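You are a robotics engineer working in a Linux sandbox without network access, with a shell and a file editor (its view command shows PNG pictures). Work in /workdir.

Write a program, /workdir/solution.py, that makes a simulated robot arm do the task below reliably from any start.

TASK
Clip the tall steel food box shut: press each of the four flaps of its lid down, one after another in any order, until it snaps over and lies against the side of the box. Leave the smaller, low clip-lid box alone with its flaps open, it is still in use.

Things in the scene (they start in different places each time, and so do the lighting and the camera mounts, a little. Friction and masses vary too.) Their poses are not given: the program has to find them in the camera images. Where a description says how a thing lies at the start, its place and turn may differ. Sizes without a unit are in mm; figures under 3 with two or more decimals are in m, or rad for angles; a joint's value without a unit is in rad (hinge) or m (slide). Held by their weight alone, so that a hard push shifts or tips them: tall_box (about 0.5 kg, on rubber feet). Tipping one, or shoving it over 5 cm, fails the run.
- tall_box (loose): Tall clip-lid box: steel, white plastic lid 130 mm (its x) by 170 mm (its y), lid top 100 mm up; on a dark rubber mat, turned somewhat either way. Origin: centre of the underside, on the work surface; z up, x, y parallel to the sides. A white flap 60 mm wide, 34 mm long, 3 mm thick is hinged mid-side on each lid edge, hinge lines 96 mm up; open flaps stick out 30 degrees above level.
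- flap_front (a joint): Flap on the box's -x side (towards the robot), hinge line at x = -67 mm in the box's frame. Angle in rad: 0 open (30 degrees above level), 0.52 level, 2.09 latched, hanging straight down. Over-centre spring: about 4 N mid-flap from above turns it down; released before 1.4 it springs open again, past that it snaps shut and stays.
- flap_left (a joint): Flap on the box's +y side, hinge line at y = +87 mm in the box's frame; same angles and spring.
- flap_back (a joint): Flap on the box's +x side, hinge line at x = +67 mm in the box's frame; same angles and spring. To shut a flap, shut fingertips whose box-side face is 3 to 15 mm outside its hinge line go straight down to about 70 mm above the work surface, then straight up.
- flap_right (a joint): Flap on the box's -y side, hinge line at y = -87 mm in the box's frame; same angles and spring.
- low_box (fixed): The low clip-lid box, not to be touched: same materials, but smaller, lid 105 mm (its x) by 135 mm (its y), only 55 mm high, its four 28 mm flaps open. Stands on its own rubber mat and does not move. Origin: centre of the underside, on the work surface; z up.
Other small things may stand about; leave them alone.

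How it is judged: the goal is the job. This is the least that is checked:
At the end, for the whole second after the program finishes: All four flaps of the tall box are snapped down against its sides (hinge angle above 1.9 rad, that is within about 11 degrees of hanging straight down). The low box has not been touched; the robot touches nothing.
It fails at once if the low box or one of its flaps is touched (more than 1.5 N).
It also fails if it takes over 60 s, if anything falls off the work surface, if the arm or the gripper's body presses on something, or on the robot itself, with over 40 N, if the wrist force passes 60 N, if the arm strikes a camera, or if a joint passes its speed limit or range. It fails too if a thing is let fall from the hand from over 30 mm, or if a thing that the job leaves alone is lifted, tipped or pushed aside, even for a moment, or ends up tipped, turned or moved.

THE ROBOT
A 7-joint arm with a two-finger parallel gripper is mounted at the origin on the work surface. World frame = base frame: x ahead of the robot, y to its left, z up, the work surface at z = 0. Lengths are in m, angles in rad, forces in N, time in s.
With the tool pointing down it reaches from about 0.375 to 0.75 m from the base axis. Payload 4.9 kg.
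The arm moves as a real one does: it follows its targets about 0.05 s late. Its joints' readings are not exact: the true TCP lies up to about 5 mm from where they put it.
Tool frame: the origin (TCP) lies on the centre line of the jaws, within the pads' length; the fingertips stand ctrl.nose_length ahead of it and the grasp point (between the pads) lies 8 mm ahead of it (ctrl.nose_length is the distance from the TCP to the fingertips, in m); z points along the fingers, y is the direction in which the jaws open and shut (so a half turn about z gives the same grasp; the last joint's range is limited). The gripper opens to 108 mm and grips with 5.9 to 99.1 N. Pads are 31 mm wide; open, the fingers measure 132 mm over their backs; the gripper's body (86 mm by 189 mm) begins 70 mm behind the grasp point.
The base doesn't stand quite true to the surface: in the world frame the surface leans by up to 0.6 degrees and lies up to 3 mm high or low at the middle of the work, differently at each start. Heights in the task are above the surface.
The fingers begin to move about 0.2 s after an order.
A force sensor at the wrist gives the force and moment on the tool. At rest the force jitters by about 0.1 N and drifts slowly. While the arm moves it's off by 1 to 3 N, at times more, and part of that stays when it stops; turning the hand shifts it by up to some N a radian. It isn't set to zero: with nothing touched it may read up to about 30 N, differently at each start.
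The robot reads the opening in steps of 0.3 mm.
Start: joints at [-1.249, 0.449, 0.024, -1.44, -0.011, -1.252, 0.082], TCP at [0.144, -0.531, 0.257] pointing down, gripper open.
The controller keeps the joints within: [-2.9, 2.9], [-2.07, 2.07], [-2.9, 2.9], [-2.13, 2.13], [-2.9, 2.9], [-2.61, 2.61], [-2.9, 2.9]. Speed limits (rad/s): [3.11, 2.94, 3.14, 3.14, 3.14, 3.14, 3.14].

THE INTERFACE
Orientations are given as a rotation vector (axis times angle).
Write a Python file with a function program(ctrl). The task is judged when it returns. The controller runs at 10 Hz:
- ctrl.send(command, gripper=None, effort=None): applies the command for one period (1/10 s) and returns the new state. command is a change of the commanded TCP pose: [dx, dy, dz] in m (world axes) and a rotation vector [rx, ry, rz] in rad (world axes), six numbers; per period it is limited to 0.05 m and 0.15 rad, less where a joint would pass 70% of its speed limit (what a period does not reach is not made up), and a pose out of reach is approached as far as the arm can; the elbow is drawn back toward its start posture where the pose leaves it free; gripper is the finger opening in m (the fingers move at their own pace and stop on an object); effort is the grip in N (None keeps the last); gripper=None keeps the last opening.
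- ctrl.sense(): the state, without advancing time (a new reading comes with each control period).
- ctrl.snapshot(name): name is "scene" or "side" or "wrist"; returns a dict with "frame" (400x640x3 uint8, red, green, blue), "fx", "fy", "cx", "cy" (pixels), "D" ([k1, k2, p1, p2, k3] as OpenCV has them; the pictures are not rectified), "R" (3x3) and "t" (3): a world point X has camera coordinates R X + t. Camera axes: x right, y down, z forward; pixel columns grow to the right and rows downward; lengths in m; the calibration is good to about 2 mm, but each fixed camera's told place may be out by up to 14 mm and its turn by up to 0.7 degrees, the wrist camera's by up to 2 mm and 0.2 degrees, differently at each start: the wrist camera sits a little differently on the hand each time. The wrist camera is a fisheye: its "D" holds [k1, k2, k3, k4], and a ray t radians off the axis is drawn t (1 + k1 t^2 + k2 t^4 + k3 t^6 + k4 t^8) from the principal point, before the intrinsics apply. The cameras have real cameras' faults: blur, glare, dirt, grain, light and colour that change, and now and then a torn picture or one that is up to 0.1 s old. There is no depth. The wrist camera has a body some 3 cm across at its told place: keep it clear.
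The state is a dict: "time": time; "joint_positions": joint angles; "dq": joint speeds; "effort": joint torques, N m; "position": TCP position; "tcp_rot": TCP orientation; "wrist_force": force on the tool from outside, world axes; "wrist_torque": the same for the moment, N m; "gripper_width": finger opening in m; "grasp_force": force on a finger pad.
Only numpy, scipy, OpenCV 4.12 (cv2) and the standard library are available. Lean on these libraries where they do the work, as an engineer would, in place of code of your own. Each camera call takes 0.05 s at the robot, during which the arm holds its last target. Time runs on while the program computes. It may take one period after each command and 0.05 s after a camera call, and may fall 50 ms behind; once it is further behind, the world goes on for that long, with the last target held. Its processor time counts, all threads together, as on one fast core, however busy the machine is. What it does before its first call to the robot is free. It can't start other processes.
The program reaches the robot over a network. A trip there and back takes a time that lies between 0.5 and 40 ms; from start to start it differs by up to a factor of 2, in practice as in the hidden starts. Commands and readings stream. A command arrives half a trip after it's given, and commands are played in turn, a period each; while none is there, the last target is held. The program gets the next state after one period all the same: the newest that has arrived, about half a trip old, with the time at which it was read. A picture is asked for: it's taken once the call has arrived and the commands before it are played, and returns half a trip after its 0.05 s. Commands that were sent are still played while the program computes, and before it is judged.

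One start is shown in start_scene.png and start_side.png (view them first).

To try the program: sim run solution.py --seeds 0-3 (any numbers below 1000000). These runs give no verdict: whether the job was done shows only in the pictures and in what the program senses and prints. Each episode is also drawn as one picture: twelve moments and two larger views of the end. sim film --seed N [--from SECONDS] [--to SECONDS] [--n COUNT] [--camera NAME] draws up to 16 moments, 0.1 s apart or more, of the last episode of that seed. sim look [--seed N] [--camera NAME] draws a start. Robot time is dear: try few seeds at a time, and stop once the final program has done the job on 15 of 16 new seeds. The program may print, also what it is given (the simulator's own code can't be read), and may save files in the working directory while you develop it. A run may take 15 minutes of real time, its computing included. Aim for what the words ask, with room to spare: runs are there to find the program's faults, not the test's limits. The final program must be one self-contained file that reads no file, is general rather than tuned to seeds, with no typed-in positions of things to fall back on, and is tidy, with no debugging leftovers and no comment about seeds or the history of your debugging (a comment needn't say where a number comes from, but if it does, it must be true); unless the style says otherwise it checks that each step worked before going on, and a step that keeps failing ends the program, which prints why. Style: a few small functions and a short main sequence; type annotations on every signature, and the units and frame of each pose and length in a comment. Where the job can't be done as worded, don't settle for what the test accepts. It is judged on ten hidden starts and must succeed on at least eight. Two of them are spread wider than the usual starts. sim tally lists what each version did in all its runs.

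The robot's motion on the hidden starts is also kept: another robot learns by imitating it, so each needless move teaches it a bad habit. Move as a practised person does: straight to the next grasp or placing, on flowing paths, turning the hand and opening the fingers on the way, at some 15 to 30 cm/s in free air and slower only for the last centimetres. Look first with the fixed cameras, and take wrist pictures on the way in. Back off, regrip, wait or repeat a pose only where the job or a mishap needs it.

View /workdir/start_scene.png

View /workdir/start_side.png

```bash
cd /workdir; ls -la; sim --help; sim run --help; sim look --help; nproc; python3 -V
```

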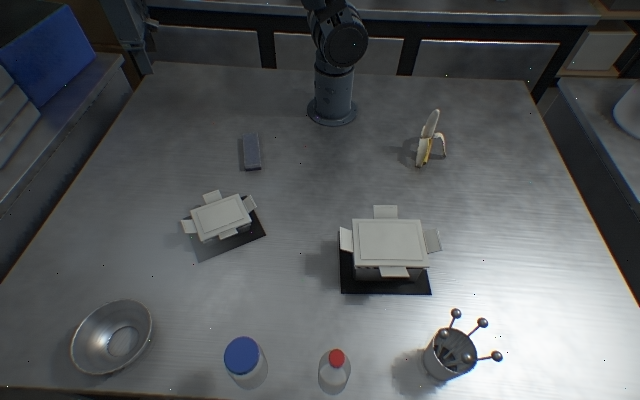

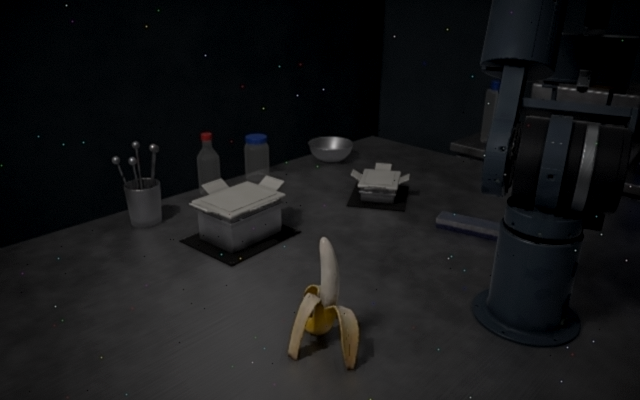

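```text
total 552
drwxr-xr-x  3 agent agent   4096 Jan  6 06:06 .
drwxr-xr-x 23 root  root    4096 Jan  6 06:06 ..
drwxr-xr-x  2 agent agent   4096 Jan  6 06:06 pics
-rw-r--r--  1 agent agent 285270 Jan  1  1970 start_scene.png
-rw-r--r--  1 agent agent 265160 Jan  1  1970 start_side.png
usage: sim [-h] {run,look,film,tally} ...

positional arguments:
  {run,look,film,tally}

options:
  -h, --help            show this help message and exit
usage: sim run [-h] [--seeds SEEDS] [--film] program

positional arguments:
  program

options:
  -h, --help     show this help message and exit
  --seeds SEEDS
  --film
usage: sim look [-h] [--seed SEED] [--camera CAMERA]

options:
  -h, --help       show this help message and exit
  --seed SEED
  --camera CAMERA
4
Python 3.13.15
```

```bash
cd /workdir; for s in 1 2 3 4 5 6; do sim look --seed $s; done; sim look --seed 1 --camera wrist; ls pics; python3 -c "import cv2,scipy,numpy;print(cv2.__version__,scipy.__version__)"; python3 -c "import matplotlib"
```

```text
picture: /workdir/pics/look_1.png
picture: /workdir/pics/look_2.png
picture: /workdir/pics/look_3.png
picture: /workdir/pics/look_4.png
picture: /workdir/pics/look_5.png
picture: /workdir/pics/look_6.png
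picture: /workdir/pics/look_7.png
look_1.png
look_2.png
look_3.png
look_4.png
look_5.png
look_6.png
look_7.png
4.12.0 1.16.1
Traceback (most recent call last):
  File "<string>", line 1, in <module>
    import matplotlib
ModuleNotFoundError: No module named 'matplotlib'
```

```bash
cd /workdir; python3 -c "
import cv2,numpy as np
I=[cv2.imread(f'pics/look_{i}.png') for i in range(1,8)]
print([i.shape for i in I])
cv2.imwrite('m.png',np.vstack([np.hstack(I[0:2]),np.hstack(I[2:4]),np.hstack(I[4:6])]))"
```

View /workdir/m.png

View /workdir/pics/look_7.png

```text
[(400, 640, 3), (400, 640, 3), (400, 640, 3), (400, 640, 3), (400, 640, 3), (400, 640, 3), (400, 640, 3)]
```

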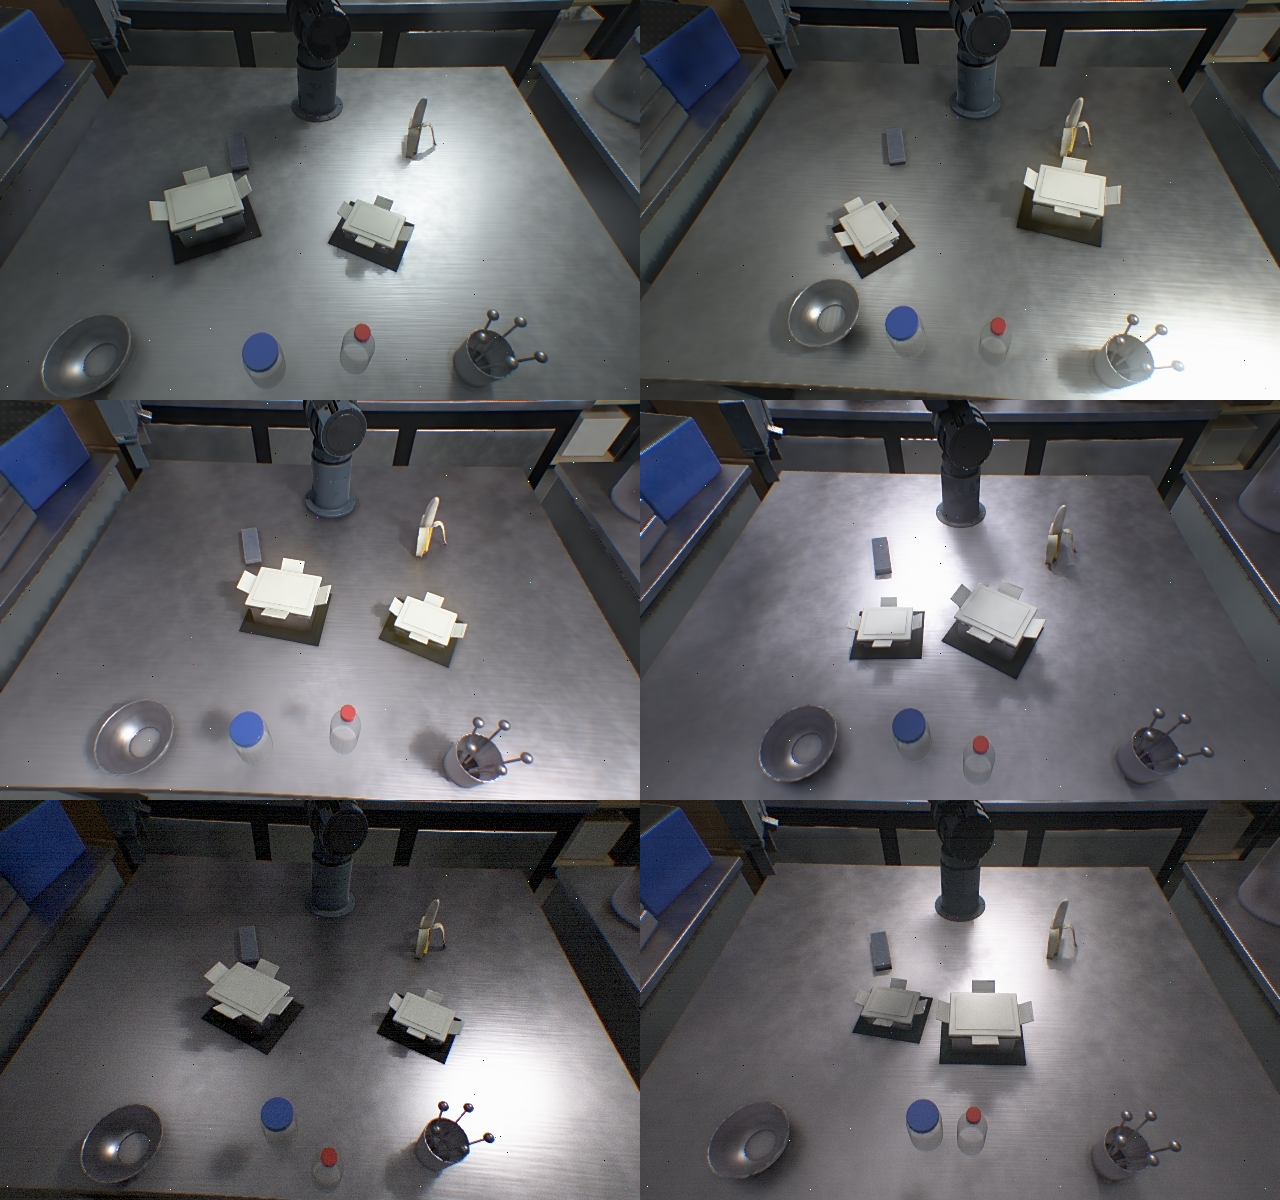

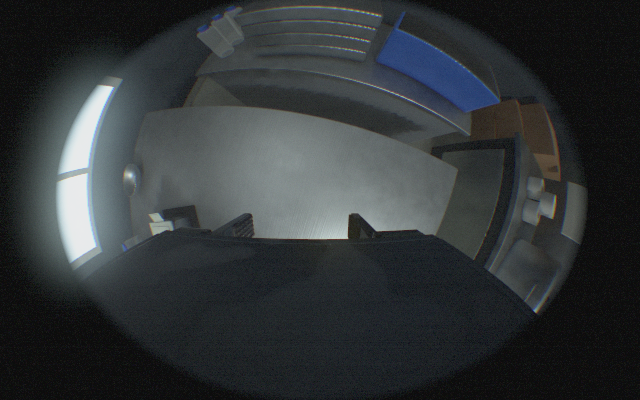

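```bash
cd /workdir; mkdir -p data; cat > grab.py <<'E'
import pickle,os,numpy as np
def program(ctrl):
    s=ctrl.sense()
    d={'state':s,'nose':ctrl.nose_length}
    for n in ('scene','side','wrist'):
        d[n]=[ctrl.snapshot(n) for _ in range(2)]
    k=len([f for f in os.listdir('/workdir/data') if f.startswith('g')])
    import time
    pickle.dump(d,open(f'/workdir/data/g{time.time_ns()}.pkl','wb'))
    np.set_printoptions(precision=4,suppress=True)
    print(s,ctrl.nose_length,[a for a in dir(ctrl) if a[0]!='_'])
    for n in ('scene','side','wrist'):
        c=d[n][0]; print(n,{k:v for k,v in c.items() if k!='frame'}, -np.array(c['R']).T@c['t'])
E
time sim run grab.py --seeds 1; ls data
```

```text
seed 1: ran (1.63 s)
  peaks (forces smoothed over 0.04 s; joint_speed as a share of its limit): {'wrist_N': 0.02, 'joint_speed': 0.0}
  printed:
    {'time': 0.0, 'joint_positions': array([-1.2488,  0.4493,  0.0243, -1.4406, -0.0111, -1.2523,  0.0816]), 'dq': array([-0.0033, -0.0002,  0.0039,  0.0033,  0.0023,  0.0028,  0.0014]), 'effort': array([  0.2932, -43.7709,  -1.8841,  14.9009,  -0.8177,   0.0366,
             0.017 ]), 'position': array([ 0.1444, -0.5305,  0.2573]), 'tcp_rot': array([-2.4959,  1.9073,  0.0006]), 'wrist_force': array([ 1.1909, -8.0902, -3.6052]), 'wrist_torque': array([ 0.0255, -0.0208,  0.026 ]), 'grasp_force': 0.0, 'gripper_width': 0.107568} 0.019 ['MotionError', 'nose_length', 'send', 'sense', 'snapshot']
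    scene {'fx': 341.5, 'fy': 341.5, 'cx': 317.25, 'cy': 204.75, 'D': array([0.05, 0.  , 0.  , 0.  , 0.  ]), 'R': array([[ 0.0002,  1.    ,  0.0096],
           [ 0.7856,  0.0058, -0.6188],
           [-0.6188,  0.0077, -0.7855]]), 't': array([-0.0013, -0.3659,  1.237 ])} [ 1.0529 -0.006   0.7453]
    side {'fx': 535.51, 'fy': 535.51, 'cx': 319.5, 'cy': 199.5, 'D': array([0., 0., 0., 0., 0.]), 'R': array([[-0.7407, -0.6717, -0.0116],
           [-0.2338,  0.274 , -0.9329],
           [ 0.6298, -0.6883, -0.36  ]]), 't': array([0.3795, 0.1974, 0.9762])} [-0.2876  0.8727  0.5401]
    wrist {'fx': 180.91111111111113, 'fy': 161.01111111111112, 'cx': 318.78333333333336, 'cy': 205.5, 'D': array([-0.0148, -0.0311,  0.0097, -0.001 ]), 'R': array([[-0.965 , -0.2623,  0.0001],
           [-0.2561,  0.9422,  0.2162],
           [-0.0568,  0.2086, -0.9763]]), 't': array([-0.02  ,  0.5082,  0.5508])} [ 0.1421 -0.599   0.4279]
1 run
g1799215662953757578.pkl

real	0m9.710s
user	0m0.029s
sys	0m0.037s
```

```bash
cd /workdir; sed -i '/print/d;/for n in (.scene.,.side.,.wrist.):$/{x;s/^/x/;/xx/{x;d};x};s/range(2)/range(1)/' grab.py; cat grab.py; sim run grab.py --seeds 2-6 | grep seed; python3 -c "
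import cv2,numpy as np,pickle,glob
D=[pickle.load(open(f,'rb')) for f in sorted(glob.glob('data/g*'))]
np.set_printoptions(precision=4,suppress=True)
from scipy.spatial.transform import Rotation as Ro
for d in D:
  s=d['state'];T=Ro.from_rotvec(s['tcp_rot']).as_matrix()
  for n in ('scene','side'):
    c=d[n][0];print(n,-c['R'].T@c['t'],c['R'][2],c['fx'])
  c=d['wrist'][0];print(T.T@(-c['R'].T@c['t']-s['position']),c['R'][2]@T)
I=[d['side'][0]['frame'][...,::-1] for d in D]
cv2.imwrite('m.png',np.vstack([np.hstack(I[0:2]),np.hstack(I[2:4]),np.hstack(I[4:6])]))
I=[cv2.resize(d['scene'][0]['frame'][130:300,130:500,::-1],None,fx=2.5,fy=2.5,interpolation=cv2.INTER_CUBIC) for d in D]
cv2.imwrite('m2.png',np.vstack([np.hstack(I[0:2]),np.hstack(I[2:4]),np.hstack(I[4:6])]))"
```

View /workdir/m.png

View /workdir/m2.png

```text
import pickle,os,numpy as np
def program(ctrl):
    s=ctrl.sense()
    d={'state':s,'nose':ctrl.nose_length}
    for n in ('scene','side','wrist'):
        d[n]=[ctrl.snapshot(n) for _ in range(1)]
    k=len([f for f in os.listdir('/workdir/data') if f.startswith('g')])
    import time
    pickle.dump(d,open(f'/workdir/data/g{time.time_ns()}.pkl','wb'))
seed 2: ran (1.47 s)
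seed 3: ran (1.47 s)
seed 4: ran (1.47 s)
seed 5: ran (1.47 s)
seed 6: ran (1.47 s)
scene [ 1.0529 -0.006   0.7453] [-0.6188  0.0077 -0.7855] 341.5
side [-0.2876  0.8727  0.5401] [ 0.6298 -0.6883 -0.36  ] 535.51
[ 0.0654  0.0202 -0.1706] [-0.2157  0.0001  0.9764]
scene [1.0513 0.0094 0.7786] [-0.5912 -0.0337 -0.8058] 341.5
side [-0.3176  0.889   0.515 ] [ 0.6383 -0.7026 -0.3147] 535.51
[ 0.0654  0.0202 -0.1706] [-0.2157  0.0001  0.9765]
scene [1.0558 0.0199 0.7743] [-0.5999 -0.0411 -0.799 ] 341.5
side [-0.2945  0.8774  0.5613] [ 0.6377 -0.6794 -0.3631] 535.51
[ 0.0654  0.0202 -0.1706] [-0.2158  0.0001  0.9764]
scene [1.0603 0.0357 0.7818] [-0.6317 -0.0316 -0.7746] 341.5
side [-0.2735  0.8435  0.5549] [ 0.6182 -0.6912 -0.3742] 535.51
[ 0.0654  0.0202 -0.1706] [-0.2158  0.0001  0.9764]
scene [ 1.0507 -0.0012  0.7776] [-0.5995 -0.0226 -0.8001] 341.5
side [-0.3133  0.8636  0.5507] [ 0.6443 -0.6822 -0.3458] 535.51
[ 0.0654  0.0202 -0.1706] [-0.2158  0.0001  0.9764]
scene [1.0496 0.0122 0.786 ] [-0.6012 -0.0123 -0.799 ] 341.5
side [-0.2911  0.8661  0.5479] [ 0.6296 -0.7001 -0.3368] 535.51
[ 0.0654  0.0202 -0.1706] [-0.2158  0.0001  0.9764]
```

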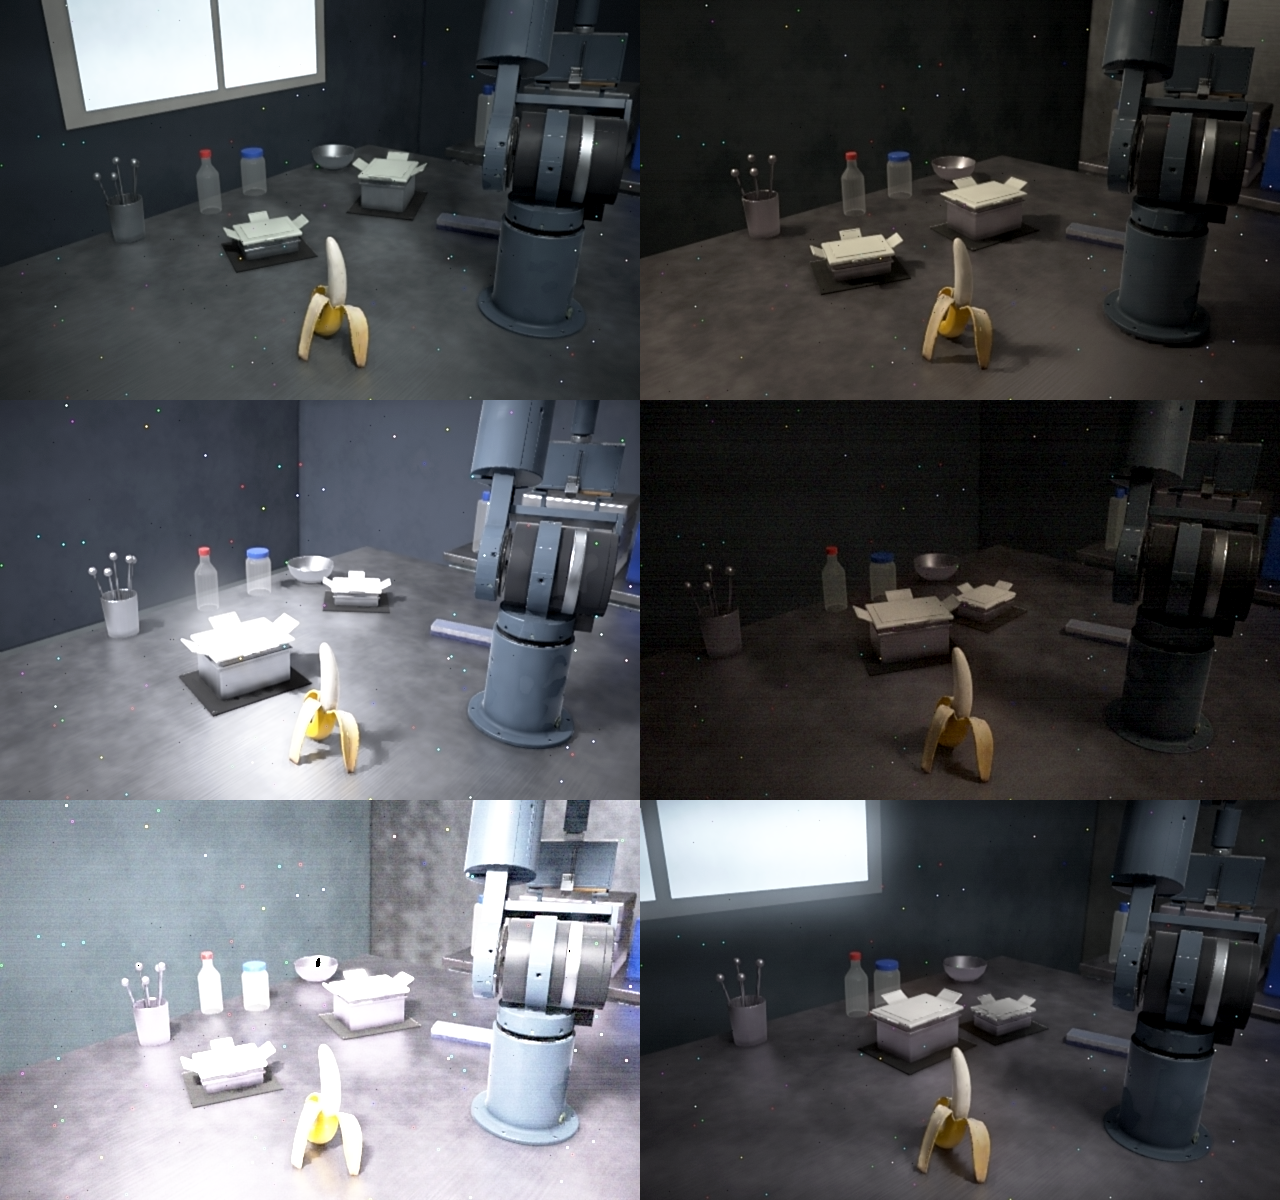

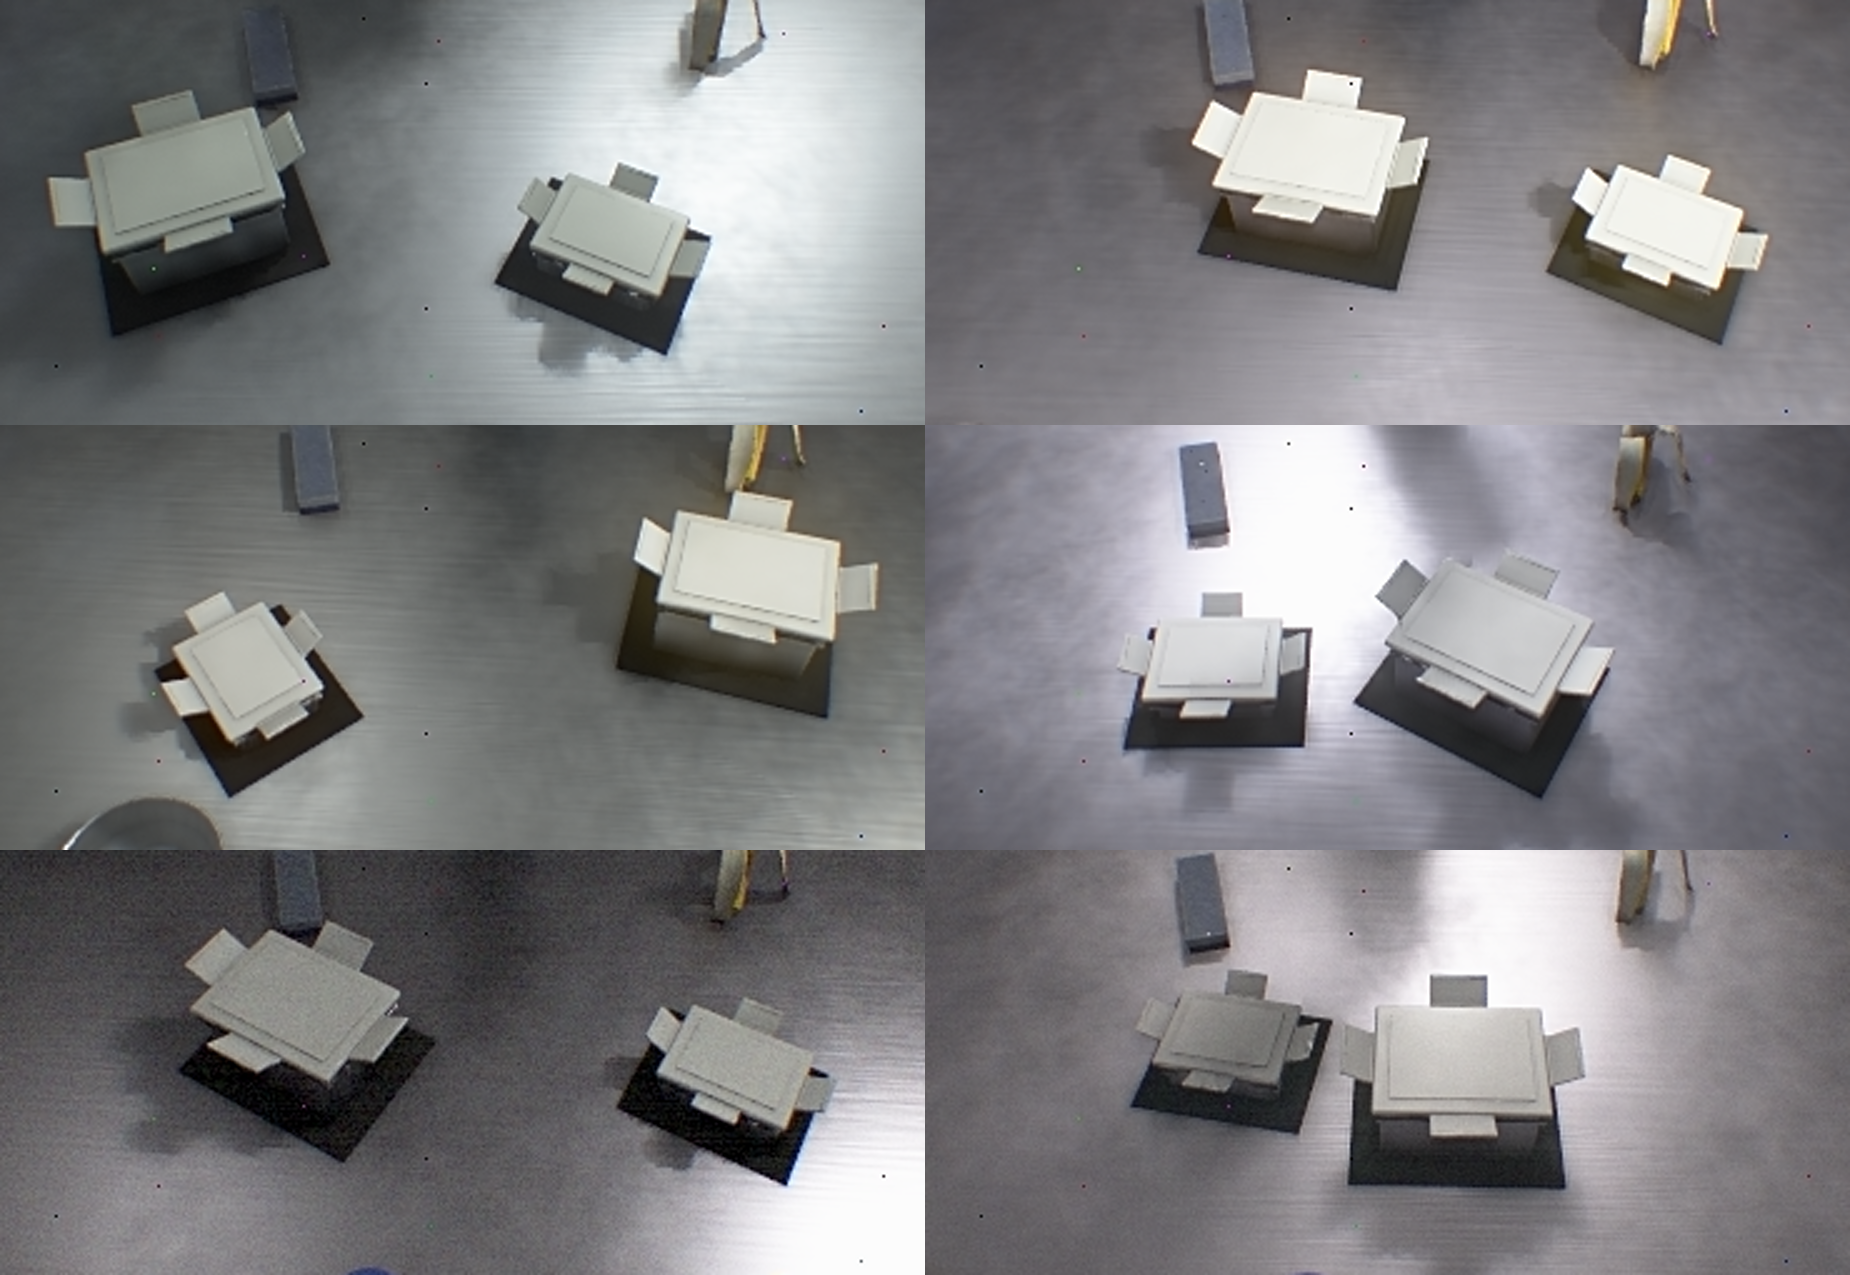

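```bash
cd /workdir; cat > vis.py <<'E'
import cv2
import numpy as np
from scipy.ndimage import map_coordinates
from scipy.optimize import least_squares
from scipy.spatial.transform import Rotation
cv2.setNumThreads(1)
LID_HALF = np.array([0.065, 0.085]); LID_TOP=0.100
HINGE_OUT=0.002; HINGE_Z=0.096; FLAP_HALF=0.030; FLAP_LENGTH=0.034; FLAP_RISE=np.radians(30)
FLAPS={'front':(-1,0),'left':(0,1),'back':(1,0),'right':(0,-1)}
UP=np.array([0,0,1.])
def segment(a,b,step=0.005):
    n=max(2,round(np.linalg.norm(b-a)/step)); f=(np.arange(n)+.5)/n
    return np.hstack([a+f[:,None]*(b-a),np.tile((b-a)/np.linalg.norm(b-a),(n,1))])
def side_axes(name):
    out=np.array([*FLAPS[name],0.]); along=np.cross(UP,out)
    return out,along,abs(out[:2])@LID_HALF,abs(along[:2])@LID_HALF
def lid_edges():
    E=[]
    for n in FLAPS:
        out,along,d,h=side_axes(n); mid=d*out+(LID_TOP-0.002)*UP
        E+=[segment(mid-(h-.003)*along,mid-(FLAP_HALF+.004)*along),segment(mid+(FLAP_HALF+.004)*along,mid+(h-.003)*along)]
    return np.vstack(E)
def flap_edges(n):
    out,along,d,h=side_axes(n); hinge=(d+HINGE_OUT)*out+HINGE_Z*UP
    run=np.cos(FLAP_RISE)*out+np.sin(FLAP_RISE)*UP
    root,tip,w=hinge+.006*run,hinge+FLAP_LENGTH*run,FLAP_HALF*along
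    return np.vstack([segment(root-w,tip-w),segment(tip-w,tip+w),segment(tip+w,root+w)])
def outline(flaps): return np.vstack([lid_edges()]+[flap_edges(n) for n in flaps])
def rz(a):
    c,s=np.cos(a),np.sin(a); return np.array([[c,-s,0],[s,c,0],[0,0,1]])
def to_world(pose,p): return p@rz(pose[3]).T+pose[:3]
def project(shot,X):
    c=X@shot['R'].T+shot['t']; D=shot['D']
    if len(D)==4:
        r=np.hypot(c[:,0],c[:,1])+1e-12; t=np.arctan2(r,c[:,2])
        xy=c[:,:2]*(t*np.polyval([*D[::-1],1],t*t)/r)[:,None]
    else:
        xy=c[:,:2]/c[:,2:]; r2=(xy**2).sum(1)
        xy=xy*np.polyval([D[4],D[1],D[0],1],r2)[:,None]
    return xy*[shot['fx'],shot['fy']]+[shot['cx'],shot['cy']]
def smooth(shot):
    f=cv2.medianBlur(shot['frame'],3).astype(np.float32)
    return cv2.GaussianBlur(f.mean(2),(0,0),0.7)
def orient(img,eps):
    gx,gy=cv2.Sobel(img,cv2.CV_32F,1,0)/8,cv2.Sobel(img,cv2.CV_32F,0,1)/8
    return np.dstack([gx*gx-gy*gy,2*gx*gy])/(gx*gx+gy*gy+eps**2)[...,None]
def pixels(shot,pose,E):
    p=project(shot,to_world(pose,E[:,:3])); t=project(shot,to_world(pose,E[:,:3]+.001*E[:,3:]))-p
    return p,np.c_[-t[:,1],t[:,0]]/np.linalg.norm(t,axis=1)[:,None]
def sample(img,p): return map_coordinates(img,[p[...,1],p[...,0]],order=1,mode='nearest')
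def support(shot,field,pose,E):
    p,n=pixels(shot,pose,E)
    q=p[:,None]+np.array([-1,0,1])[:,None]*n[:,None]
    return (sample(field[...,0],q)*(n[:,:1]**2-n[:,1:]**2)+sample(field[...,1],q)*2*n[:,:1]*n[:,1:]).mean(1)
def candidates(shot,img,count=6):
    cell=.003; xs,ys=np.arange(.2,.9,cell),np.arange(-.55,.55,cell)
    X,Y=np.meshgrid(xs,ys)
    uv=project(shot,np.c_[X.ravel(),Y.ravel(),np.full(X.size,LID_TOP)]).reshape(*X.shape,2).astype(np.float32)
    field=cv2.GaussianBlur(orient(cv2.remap(img,uv,None,cv2.INTER_LINEAR,borderMode=cv2.BORDER_REPLICATE),2.),(0,0),1.)
    E=outline(FLAPS); eye=-shot['R'].T@shot['t']
    yaws=np.radians(np.arange(-60,61,4)); S=[]; half=45
    for a in yaws:
        P=E[:,:3]@rz(a).T; T=E[:,3:]@rz(a).T
        view=shot['R'][2]/shot['R'][2,2]
        P=P-np.outer(P[:,2]-LID_TOP,view); T=T-np.outer(T[:,2],view)
        ang=2*np.arctan2(T[:,1],T[:,0]); ij=np.round(P[:,:2]/cell).astype(int)+half
        K=np.zeros((2*half+1,2*half+1,2),np.float32); K[ij[:,1],ij[:,0]]=-np.c_[np.cos(ang),np.sin(ang)]/len(E)
        S.append(cv2.matchTemplate(field,K,cv2.TM_CCORR))
    S=np.array(S); best=S.max(0); out=[]
    for _ in range(count):
        j,i=np.unravel_index(best.argmax(),best.shape)
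        out.append((np.array([xs[i+half],ys[j+half],0,yaws[S[:,j,i].argmax()]]),best[j,i]))
        cv2.circle(best,(int(i),int(j)),4,-1,-1)
    return out
def refine(shot,img,pose,E,reaches,zsig):
    z0=pose[2]
    for reach in reaches:
        p,n=pixels(shot,pose,E); s=np.arange(-reach-.5,reach+.51,.25)
        prof=sample(img,p[:,None]+s[:,None]*n[:,None])
        g=abs(prof[:,4:]-prof[:,:-4]); s=s[2:-2]
        k=(g*np.exp(-.5*(s/reach)**2)).argmax(1); st=g[np.arange(len(g)),k]
        w=st/(st+3)*((k>0)&(k<len(s)-1)); hit=p+s[k,None]*n
        f=lambda q: np.r_[w*((project(shot,to_world(q,E[:,:3]))-hit)*n).sum(1),(q[2]-z0)/zsig]
        pose=least_squares(f,pose,loss='soft_l1',f_scale=.5,x_scale=[1,1,1,10],max_nfev=6).x
    return pose
def draw(shot,pose,E,sc=4,half=110):
    p,_=pixels(shot,pose,E); c=np.round(p.mean(0)).astype(int)
    f=cv2.copyMakeBorder(shot['frame'][...,::-1].copy(),400,400,400,400,0)
    o=c-half; im=cv2.resize(f[o[1]+400:o[1]+400+2*half,o[0]+400:o[0]+400+2*half],None,fx=sc,fy=sc,interpolation=cv2.INTER_CUBIC)
    for q in p: cv2.circle(im,tuple(np.round((q-o+.5)*sc-.5).astype(int)),1,(0,0,255),-1)
    return im
E
cat > t1.py <<'E'
from vis import *
import pickle,glob,time
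np.set_printoptions(precision=4,suppress=True)
ims=[]
for f in sorted(glob.glob('data/g*')):
    d=pickle.load(open(f,'rb')); sh=d['scene'][0]; t=time.process_time()
    img=smooth(sh); C=candidates(sh,img); t1=time.process_time()-t; E=outline(FLAPS); F=orient(img,2.)
    R=[]
    for c,s in C:
        p=refine(sh,img,c,E,(3,2),.002); R.append((support(sh,F,p,E).mean(),s,p))
    print(f,t1,time.process_time()-t)
    for r in R: print('  %.2f %.2f'%r[:2],r[2])
    p=max(R,key=lambda r:r[0])[2]
    ims.append(np.vstack([draw(sh,p,E,4,70),draw(d['side'][0],p,E,4,70)]))
cv2.imwrite('m.png',np.vstack([np.hstack(ims[:3]),np.hstack(ims[3:6])]))
E
python3 t1.py
```

View /workdir/m.png

```text
data/g1799215662953757578.pkl 0.5185013 0.6839301990000002
  0.85 0.67 [ 0.5231 -0.2789 -0.0063  0.3908]
  0.44 0.31 [ 0.5301 -0.2836 -0.001   0.3671]
  0.27 0.29 [ 0.5346 -0.2491 -0.0001 -0.9613]
  0.22 0.27 [ 0.5207 -0.305  -0.0007 -1.0356]
  0.28 0.27 [ 0.5227 -0.2647 -0.0003  0.4347]
  0.84 0.26 [ 0.5241 -0.2783 -0.0055  0.3877]
data/g1799215741564765381.pkl 0.445789247 0.5694401170000001
  0.87 0.72 [ 0.5047 -0.1067 -0.0039 -0.1738]
  0.86 0.33 [ 0.5051 -0.1066 -0.0036 -0.1763]
  0.80 0.30 [ 0.5073 -0.1037 -0.001  -0.1604]
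  0.82 0.28 [ 0.5064 -0.1082 -0.0014 -0.1799]
  0.27 0.23 [ 0.5573 -0.1095 -0.0005 -0.0613]
  0.20 0.23 [ 0.5921  0.2303 -0.0037 -0.4022]
data/g1799215741596680098.pkl 0.43790374899999973 0.598196841
  0.86 0.73 [ 0.4747  0.2682  0.0001 -0.2212]
  0.62 0.38 [ 0.4754  0.2733 -0.0001 -0.1753]
  0.86 0.34 [ 0.4752  0.2681  0.0002 -0.2238]
  0.23 0.28 [ 0.6519 -0.2077 -0.     -0.8552]
  0.81 0.27 [ 0.4718  0.2688 -0.0003 -0.2374]
  0.35 0.24 [ 0.4732  0.2597  0.0008 -0.2429]
data/g1799215741959556548.pkl 0.46903447600000003 0.6107580729999995
  0.72 0.63 [ 0.5303  0.1048  0.0087 -0.4933]
  0.26 0.25 [ 0.5208  0.0935  0.0044 -0.5261]
  0.25 0.25 [0.5187 0.1311 0.0009 0.9001]
  0.24 0.24 [ 0.5776 -0.1097 -0.0001  0.107 ]
  0.22 0.23 [ 0.5475 -0.1586 -0.0011  0.0451]
  0.24 0.23 [ 0.5841 -0.1386 -0.     -0.2269]
data/g1799215742258413830.pkl 0.5238339060000001 0.6793652050000007
  0.87 0.75 [ 0.5118 -0.1971  0.0059 -0.4706]
  0.81 0.33 [ 0.508  -0.2004  0.0023 -0.4775]
  0.33 0.29 [ 0.5003 -0.1754 -0.0002  0.9412]
  0.70 0.27 [ 0.5115 -0.2003  0.0021 -0.507 ]
  0.81 0.26 [ 0.5107 -0.1953  0.0029 -0.4632]
  0.28 0.26 [ 0.572   0.2207 -0.0157  0.951 ]
data/g1799215749179863016.pkl 0.5231361760000004 0.6628379999999998
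  0.76 0.67 [0.5556 0.0675 0.0013 0.0064]
  0.34 0.35 [ 0.5584  0.0537  0.0051 -0.0348]
  0.50 0.28 [ 0.5542  0.0741 -0.0004  0.0185]
  0.71 0.25 [0.5579 0.0683 0.0026 0.0248]
  0.26 0.24 [0.702  0.094  0.0006 0.3484]
  0.21 0.24 [ 0.568   0.0491 -0.001  -0.2149]
```

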